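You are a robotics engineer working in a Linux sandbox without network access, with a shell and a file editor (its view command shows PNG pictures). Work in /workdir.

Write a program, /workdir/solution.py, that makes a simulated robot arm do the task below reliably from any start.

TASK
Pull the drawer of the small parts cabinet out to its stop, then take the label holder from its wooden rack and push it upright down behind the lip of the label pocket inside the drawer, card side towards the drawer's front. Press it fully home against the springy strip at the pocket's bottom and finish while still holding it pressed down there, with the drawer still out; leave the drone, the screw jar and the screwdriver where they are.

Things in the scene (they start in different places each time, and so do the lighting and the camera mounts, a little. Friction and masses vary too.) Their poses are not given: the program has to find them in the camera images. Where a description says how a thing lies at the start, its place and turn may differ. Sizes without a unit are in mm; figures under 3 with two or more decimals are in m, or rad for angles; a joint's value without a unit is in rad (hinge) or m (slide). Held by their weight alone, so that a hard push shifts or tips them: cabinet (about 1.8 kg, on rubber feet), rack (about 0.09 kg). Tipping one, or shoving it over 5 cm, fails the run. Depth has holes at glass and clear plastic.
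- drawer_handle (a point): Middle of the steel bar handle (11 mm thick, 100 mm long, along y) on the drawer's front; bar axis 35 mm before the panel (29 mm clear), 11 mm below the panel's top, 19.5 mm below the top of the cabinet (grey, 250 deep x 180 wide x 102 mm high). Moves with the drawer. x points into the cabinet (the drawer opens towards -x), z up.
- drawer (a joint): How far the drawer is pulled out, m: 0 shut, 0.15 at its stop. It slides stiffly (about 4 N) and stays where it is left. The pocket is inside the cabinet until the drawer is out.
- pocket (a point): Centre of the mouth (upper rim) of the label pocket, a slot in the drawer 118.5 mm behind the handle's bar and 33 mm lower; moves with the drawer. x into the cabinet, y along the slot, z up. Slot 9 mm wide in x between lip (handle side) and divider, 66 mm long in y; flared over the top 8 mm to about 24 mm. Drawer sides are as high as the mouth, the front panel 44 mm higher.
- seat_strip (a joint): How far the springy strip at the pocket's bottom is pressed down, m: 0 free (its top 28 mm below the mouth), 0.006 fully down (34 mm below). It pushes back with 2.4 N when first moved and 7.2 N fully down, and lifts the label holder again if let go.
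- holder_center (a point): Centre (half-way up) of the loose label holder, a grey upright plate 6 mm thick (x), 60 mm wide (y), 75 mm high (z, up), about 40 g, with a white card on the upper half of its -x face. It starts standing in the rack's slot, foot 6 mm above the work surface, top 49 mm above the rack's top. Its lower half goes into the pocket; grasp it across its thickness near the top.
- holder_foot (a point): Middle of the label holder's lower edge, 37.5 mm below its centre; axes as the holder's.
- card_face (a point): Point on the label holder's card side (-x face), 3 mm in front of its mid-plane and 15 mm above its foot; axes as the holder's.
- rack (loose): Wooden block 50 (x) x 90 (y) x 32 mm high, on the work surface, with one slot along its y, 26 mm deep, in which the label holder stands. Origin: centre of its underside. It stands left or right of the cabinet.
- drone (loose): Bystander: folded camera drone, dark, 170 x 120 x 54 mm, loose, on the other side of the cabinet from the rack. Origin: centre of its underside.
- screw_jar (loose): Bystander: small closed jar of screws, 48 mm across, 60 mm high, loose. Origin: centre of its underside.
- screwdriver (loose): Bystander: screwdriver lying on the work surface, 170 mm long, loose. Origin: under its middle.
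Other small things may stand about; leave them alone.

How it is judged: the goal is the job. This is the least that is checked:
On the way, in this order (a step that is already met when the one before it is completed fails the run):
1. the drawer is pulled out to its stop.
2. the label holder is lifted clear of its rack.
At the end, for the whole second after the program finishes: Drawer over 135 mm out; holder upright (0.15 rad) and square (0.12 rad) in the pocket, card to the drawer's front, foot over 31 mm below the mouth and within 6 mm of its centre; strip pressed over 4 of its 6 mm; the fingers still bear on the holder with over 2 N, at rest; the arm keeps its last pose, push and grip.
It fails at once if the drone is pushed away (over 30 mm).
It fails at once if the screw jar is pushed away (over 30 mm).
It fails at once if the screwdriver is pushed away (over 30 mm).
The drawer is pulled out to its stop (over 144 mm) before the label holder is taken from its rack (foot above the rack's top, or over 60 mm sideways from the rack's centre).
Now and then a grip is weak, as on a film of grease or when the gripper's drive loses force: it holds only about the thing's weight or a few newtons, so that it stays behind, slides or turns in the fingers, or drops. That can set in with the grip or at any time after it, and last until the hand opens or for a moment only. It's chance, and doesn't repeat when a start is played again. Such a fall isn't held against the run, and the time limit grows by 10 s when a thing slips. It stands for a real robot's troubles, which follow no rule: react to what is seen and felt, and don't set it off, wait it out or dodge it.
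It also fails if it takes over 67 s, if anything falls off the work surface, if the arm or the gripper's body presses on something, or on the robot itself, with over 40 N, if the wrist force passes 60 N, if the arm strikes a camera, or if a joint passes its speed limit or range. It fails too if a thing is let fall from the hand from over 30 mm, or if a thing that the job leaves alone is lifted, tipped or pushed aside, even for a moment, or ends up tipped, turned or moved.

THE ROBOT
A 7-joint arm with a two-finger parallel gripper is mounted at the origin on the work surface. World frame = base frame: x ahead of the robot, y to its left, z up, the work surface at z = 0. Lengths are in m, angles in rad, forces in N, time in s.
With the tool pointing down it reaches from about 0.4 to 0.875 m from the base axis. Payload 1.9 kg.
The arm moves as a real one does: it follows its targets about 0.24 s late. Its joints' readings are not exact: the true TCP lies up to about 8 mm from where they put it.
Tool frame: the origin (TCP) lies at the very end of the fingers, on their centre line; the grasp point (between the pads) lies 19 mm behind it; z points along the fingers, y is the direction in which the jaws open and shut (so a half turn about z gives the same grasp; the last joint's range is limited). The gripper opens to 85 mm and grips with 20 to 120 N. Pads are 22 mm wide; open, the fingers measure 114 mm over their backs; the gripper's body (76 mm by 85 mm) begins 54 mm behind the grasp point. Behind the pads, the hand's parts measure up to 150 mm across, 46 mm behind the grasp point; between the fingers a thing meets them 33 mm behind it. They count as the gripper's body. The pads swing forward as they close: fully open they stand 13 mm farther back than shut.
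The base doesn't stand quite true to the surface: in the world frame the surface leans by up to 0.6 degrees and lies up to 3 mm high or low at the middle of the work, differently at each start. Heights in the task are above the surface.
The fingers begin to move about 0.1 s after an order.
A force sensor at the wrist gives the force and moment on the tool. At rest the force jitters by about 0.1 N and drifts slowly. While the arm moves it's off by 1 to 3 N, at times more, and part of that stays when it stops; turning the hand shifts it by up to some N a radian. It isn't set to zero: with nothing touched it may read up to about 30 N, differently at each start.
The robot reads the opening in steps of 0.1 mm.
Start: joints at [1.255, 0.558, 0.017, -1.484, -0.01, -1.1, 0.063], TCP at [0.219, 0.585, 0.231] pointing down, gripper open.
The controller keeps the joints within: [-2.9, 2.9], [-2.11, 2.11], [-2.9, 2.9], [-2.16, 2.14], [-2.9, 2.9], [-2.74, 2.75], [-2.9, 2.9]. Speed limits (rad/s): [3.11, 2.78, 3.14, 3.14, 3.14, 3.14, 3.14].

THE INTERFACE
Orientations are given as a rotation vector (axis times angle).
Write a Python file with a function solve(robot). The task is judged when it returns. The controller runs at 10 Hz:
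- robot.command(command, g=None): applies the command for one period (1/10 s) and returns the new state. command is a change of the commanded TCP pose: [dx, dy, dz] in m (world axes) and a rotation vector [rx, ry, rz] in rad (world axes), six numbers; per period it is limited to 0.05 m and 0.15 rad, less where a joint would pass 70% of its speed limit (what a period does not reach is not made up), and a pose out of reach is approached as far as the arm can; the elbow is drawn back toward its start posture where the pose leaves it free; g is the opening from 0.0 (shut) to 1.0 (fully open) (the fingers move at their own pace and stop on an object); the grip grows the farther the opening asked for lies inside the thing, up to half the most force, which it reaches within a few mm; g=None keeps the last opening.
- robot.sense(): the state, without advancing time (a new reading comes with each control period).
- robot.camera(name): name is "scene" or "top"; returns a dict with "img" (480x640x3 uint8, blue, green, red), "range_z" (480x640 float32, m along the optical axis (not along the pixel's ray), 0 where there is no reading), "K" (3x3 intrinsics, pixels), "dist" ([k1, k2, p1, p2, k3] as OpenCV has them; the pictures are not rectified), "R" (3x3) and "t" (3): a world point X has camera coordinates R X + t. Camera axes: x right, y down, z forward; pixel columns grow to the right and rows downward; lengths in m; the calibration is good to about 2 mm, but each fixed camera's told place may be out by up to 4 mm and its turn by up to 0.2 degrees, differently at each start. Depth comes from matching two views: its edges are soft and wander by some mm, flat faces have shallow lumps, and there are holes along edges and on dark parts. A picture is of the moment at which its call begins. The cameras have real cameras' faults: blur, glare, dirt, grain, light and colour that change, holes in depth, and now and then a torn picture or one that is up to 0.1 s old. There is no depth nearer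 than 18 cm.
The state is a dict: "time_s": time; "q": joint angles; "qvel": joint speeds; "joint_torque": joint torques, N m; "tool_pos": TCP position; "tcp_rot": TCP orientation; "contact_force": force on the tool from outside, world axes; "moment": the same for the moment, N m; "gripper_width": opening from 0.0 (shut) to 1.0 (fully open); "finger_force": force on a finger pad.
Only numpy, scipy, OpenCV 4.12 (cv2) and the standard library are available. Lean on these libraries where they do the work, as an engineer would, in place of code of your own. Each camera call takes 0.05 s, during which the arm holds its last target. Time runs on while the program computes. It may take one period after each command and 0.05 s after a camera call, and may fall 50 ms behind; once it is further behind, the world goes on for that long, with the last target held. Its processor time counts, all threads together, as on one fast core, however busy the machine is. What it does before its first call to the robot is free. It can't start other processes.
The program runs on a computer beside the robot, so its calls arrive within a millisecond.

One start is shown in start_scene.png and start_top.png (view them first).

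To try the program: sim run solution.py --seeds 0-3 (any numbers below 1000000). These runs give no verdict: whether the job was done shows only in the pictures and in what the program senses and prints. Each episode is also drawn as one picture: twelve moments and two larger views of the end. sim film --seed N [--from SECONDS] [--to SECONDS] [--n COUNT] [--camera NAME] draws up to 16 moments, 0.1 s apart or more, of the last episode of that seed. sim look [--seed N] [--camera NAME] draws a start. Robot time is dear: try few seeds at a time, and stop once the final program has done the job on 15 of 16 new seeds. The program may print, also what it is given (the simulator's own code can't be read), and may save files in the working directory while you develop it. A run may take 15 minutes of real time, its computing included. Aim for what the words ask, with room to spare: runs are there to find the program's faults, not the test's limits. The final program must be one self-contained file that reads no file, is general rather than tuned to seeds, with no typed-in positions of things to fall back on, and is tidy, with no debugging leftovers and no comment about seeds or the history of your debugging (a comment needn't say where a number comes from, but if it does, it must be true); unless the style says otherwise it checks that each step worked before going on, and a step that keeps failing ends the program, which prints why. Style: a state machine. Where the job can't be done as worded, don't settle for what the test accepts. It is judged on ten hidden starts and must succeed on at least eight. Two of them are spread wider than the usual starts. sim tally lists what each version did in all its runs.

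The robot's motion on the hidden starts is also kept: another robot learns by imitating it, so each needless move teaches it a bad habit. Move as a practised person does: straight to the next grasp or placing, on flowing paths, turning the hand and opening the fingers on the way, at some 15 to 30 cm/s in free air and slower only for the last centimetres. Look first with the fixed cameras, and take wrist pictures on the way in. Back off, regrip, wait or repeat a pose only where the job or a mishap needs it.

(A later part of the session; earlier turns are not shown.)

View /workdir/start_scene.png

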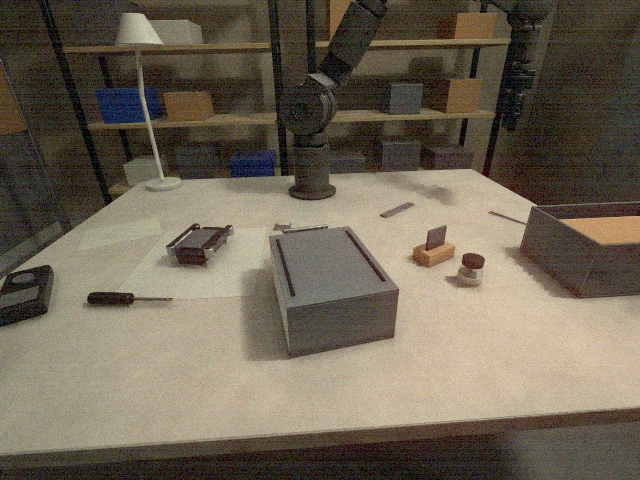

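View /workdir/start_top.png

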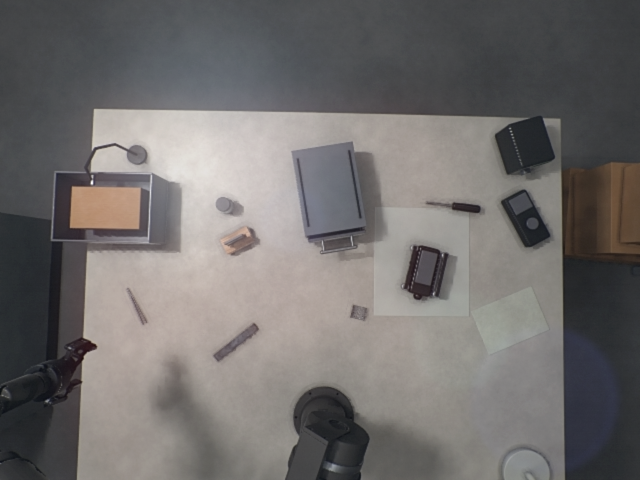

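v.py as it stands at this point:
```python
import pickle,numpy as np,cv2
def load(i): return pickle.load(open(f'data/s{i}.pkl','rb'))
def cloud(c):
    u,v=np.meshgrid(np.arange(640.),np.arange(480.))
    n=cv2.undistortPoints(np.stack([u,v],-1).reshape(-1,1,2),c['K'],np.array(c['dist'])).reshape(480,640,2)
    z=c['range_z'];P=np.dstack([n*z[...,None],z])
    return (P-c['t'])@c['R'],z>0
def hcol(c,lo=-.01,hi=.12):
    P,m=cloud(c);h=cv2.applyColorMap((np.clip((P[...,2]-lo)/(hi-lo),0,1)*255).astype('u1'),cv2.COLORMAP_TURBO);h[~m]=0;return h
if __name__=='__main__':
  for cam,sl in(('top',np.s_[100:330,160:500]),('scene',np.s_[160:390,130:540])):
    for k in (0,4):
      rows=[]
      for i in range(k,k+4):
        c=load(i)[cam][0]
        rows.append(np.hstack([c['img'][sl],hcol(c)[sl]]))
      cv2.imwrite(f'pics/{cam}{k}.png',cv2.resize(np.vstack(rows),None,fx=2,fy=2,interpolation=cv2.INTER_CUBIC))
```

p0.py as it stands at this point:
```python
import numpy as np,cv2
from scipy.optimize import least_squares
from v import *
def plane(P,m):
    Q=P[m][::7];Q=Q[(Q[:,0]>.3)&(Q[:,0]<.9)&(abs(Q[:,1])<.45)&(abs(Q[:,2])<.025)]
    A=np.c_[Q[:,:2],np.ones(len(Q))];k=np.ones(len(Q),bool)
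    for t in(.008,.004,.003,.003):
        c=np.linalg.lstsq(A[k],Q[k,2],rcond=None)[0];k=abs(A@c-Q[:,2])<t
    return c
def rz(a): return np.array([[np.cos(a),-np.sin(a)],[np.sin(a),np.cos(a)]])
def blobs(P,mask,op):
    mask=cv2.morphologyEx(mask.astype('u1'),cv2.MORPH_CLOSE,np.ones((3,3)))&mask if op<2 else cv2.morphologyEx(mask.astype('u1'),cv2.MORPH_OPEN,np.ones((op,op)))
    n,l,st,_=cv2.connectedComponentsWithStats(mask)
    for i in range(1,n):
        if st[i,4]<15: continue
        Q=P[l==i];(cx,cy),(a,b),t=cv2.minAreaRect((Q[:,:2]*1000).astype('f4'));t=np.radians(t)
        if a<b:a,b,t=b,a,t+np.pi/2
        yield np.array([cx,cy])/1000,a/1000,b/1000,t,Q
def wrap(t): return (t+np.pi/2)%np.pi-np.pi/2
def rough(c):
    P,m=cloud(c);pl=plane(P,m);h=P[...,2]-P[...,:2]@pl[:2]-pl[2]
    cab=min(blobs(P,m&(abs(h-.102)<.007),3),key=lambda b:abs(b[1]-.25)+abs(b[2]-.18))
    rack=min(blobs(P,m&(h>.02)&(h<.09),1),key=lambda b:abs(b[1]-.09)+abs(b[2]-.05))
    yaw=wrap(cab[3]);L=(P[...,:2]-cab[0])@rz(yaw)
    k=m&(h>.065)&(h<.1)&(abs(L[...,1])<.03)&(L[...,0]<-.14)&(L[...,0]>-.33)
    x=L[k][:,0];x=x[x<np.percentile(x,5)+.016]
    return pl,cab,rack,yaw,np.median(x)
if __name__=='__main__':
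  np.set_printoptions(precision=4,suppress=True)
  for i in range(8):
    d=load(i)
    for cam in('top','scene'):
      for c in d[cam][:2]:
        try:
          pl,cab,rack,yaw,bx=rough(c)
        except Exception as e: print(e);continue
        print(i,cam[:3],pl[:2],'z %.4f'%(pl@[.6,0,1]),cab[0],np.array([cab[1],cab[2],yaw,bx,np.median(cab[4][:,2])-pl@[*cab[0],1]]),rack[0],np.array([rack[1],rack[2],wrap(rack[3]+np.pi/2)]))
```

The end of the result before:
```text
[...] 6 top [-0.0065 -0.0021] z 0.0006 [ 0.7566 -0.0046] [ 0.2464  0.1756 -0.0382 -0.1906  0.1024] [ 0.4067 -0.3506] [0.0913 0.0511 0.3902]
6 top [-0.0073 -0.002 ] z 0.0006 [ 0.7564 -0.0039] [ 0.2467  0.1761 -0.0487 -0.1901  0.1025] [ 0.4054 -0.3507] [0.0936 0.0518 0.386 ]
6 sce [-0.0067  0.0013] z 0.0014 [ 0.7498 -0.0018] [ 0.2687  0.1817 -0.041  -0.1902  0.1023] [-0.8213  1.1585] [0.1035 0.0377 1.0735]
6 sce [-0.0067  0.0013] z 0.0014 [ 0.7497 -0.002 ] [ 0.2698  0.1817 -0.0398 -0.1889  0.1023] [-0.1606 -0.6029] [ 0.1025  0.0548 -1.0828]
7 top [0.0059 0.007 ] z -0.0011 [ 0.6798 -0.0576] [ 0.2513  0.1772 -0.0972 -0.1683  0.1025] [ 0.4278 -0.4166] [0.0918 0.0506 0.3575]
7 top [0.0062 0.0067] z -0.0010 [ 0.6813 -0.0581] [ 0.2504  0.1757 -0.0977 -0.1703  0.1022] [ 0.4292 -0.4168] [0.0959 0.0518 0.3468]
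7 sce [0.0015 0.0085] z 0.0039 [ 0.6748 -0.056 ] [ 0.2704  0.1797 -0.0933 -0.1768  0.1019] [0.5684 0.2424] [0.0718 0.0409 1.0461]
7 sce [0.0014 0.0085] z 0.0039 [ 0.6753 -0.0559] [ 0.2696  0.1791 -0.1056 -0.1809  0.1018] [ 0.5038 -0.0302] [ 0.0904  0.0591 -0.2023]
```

```bash
cd /workdir; python3 - <<'E'
src=open('v.py').read().split("if __name__")[0]+open('p0.py').read().split("if __name__")[0].replace('from v import *','')
src+='''
from scipy.spatial.transform import Rotation as Ro
import time,os
def down(a): return Ro.from_euler('z',a)*Ro.from_euler('x',np.pi)
def solve(robot):
    log=[];shots=[]
    c=robot.camera('top');c2=robot.camera('scene');pl,cab,rack,yaw,bx=rough(c)
    s=robot.sense();st={'p':s['tool_pos'].copy(),'R':Ro.from_rotvec(s['tcp_rot'])}
    st['a']=np.arctan2(*st['R'].as_matrix()[[1,0],0])
    def step(p,a,g):
        R=down(a);s=robot.command(np.r_[p-st['p'],(R*st['R'].inv()).as_rotvec()],g);st.update(p=p,R=R,a=a);log.append((p,a,g,s));return s
    def go(p,a,T,g,hold=6):
        p0,a0=st['p'],st['a'];n=int(T*10);p=np.array(p)
        for i in range(1,n+1):
            u=i/n;u=u*u*(3-2*u);step(p0+(p-p0)*u,a0+(a-a0)*u,g)
        for i in range(hold):s=step(p,a,g)
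        print(p.round(4),(s['tool_pos']-p).round(4),s['q'].round(2),s['contact_force'].round(1),s['gripper_width'])
        shots.append((s,robot.camera('top'),robot.camera('scene'),robot.camera('scene')))
    bar=cab[0]+rz(yaw)@[bx,0];ry=wrap(rack[3]+np.pi/2);sg=np.pi/2*np.sign(rack[0][1])
    go([*bar,.135],yaw+sg,3.5,.3)
    go([*(bar+rz(yaw)@[-.04,0]),.10],yaw+sg,1,.3)
    go([*(cab[0]+rz(yaw)@[-.32,0]),.085],yaw+sg,1.5,.3)
    go([*(cab[0]+rz(yaw)@[-.32,0]),.14],yaw+sg,.6,.5)
    go([*rack[0],.12],ry+sg,2,.5)
    pickle.dump(dict(log=log,shots=shots,top=c,scene=c2),open('data/e1_%d.pkl'%(cab[0][0]*1000),'wb'))
'''
open('e1.py','w').write(src)
E
sim run e1.py --seeds 2-3; ls data pics
```

```text
seed 2: ran (13.8 s, 0.05 s of it while the program computed)
  peaks (forces smoothed over 0.04 s; joint_speed as a share of its limit): {'wrist_N': 0.85, 'joint_speed': 0.18}
  printed:
    [ 0.55   -0.0499  0.135 ] [0.0025 0.0007 0.0013] [ 0.23  0.67 -0.4  -1.68  0.32 -0.86  1.42] [ -2.8  -2.1 -12.6] 0.3
    [ 0.5105 -0.0437  0.1   ] [0.0003 0.0003 0.001 ] [ 0.16  0.62 -0.26 -1.85  0.23 -0.7   1.5 ] [ -2.9  -2.4 -12.4] 0.3
    [ 0.4111 -0.0282  0.085 ] [0.0003 0.0003 0.0009] [ 0.21  0.53 -0.26 -2.12  0.26 -0.53  1.49] [ -2.9  -2.3 -12.5] 0.3
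    [ 0.4111 -0.0282  0.14  ] [-0.      0.0002  0.0004] [ 0.26  0.43 -0.31 -2.07  0.21 -0.67  1.54] [ -3.   -2.6 -12.7] 0.5004098360655738
    [ 0.4865 -0.2435  0.12  ] [0.0005 0.0005 0.0001] [-0.28  0.61 -0.17 -1.78  0.14 -0.77  1.18] [ -2.7  -2.4 -12.6] 0.5004098360655738
seed 3: ran (13.75 s)
  peaks (forces smoothed over 0.04 s; joint_speed as a share of its limit): {'wrist_N': 1.37, 'joint_speed': 0.66}
  printed:
    [0.5132 0.003  0.135 ] [0.0037 0.0011 0.0021] [ 0.35  0.62 -0.41 -1.78  0.32 -0.8   1.33] [ 3.6 -1.9  0.1] 0.3
    [0.4732 0.0018 0.1   ] [0.0003 0.0003 0.001 ] [ 0.29  0.58 -0.3  -1.94  0.27 -0.65  1.37] [ 3.3 -2.   0.2] 0.3
    [ 0.3522 -0.0015  0.085 ] [-0.0001  0.0002  0.0011] [ 0.56  0.63 -0.67 -2.15  0.72 -0.59  0.91] [ 2.8 -2.3 -0.1] 0.3
    [ 0.3522 -0.0015  0.14  ] [0.     0.0002 0.0006] [ 0.68  0.56 -0.8  -2.1   0.61 -0.72  1.02] [ 2.7 -2.1  0.2] 0.5004098360655738
    [-0.1667 -0.6431  0.12  ] [0.0833 0.1106 0.0054] [-1.1   0.96 -0.93 -1.6   0.75 -1.01 -0.64] [ 2.5 -1.9  0.4] 0.5004098360655738
seed 2 drawn, picture: /workdir/pics/film_10_2.png
seed 3 drawn, picture: /workdir/pics/film_10_3.png
2 run
data:
e1_672.pkl
e1_727.pkl
s0.pkl
s1.pkl
s2.pkl
s3.pkl
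s4.pkl
s5.pkl
s6.pkl
s7.pkl

pics:
film_10_2.png
film_10_3.png
scene0.png
scene4.png
top0.png
top4.png
```

View /workdir/pics/film_10_2.png

```bash
cd /workdir; cat > v1.py <<'E'
from v import *
def proj(c,X): return cv2.projectPoints(np.array(X,float).reshape(-1,3),cv2.Rodrigues(c['R'])[0],c['t'],c['K'],np.array(c['dist']))[0].reshape(-1,2)
def crop(c,p,r=50,f=4,lo=-.01,hi=.25):
    u,v=proj(c,p)[0];x,y=int(u)-r,int(v)-int(r*1.3);o=[]
    for im in(cv2.LUT(c['img'],(255*(np.arange(256)/255)**.6).astype('u1')),hcol(c,lo,hi)):
        a=cv2.resize(im[y:y+2*r,x:x+2*r],None,fx=f,fy=f,interpolation=cv2.INTER_CUBIC);cv2.circle(a,(int((u-x+.5)*f),int((v-y+.5)*f)),2,(0,0,255),-1);o.append(a)
    return np.hstack(o)
if __name__=='__main__':
  d=pickle.load(open('data/e1_727.pkl','rb'))
  cv2.imwrite('pics/a.png',np.vstack([np.hstack([crop(c,s['tool_pos']),crop(t,s['tool_pos'])]) for s,t,c,_ in d['shots']]))
E
python3 v1.py
```

View /workdir/pics/a.png

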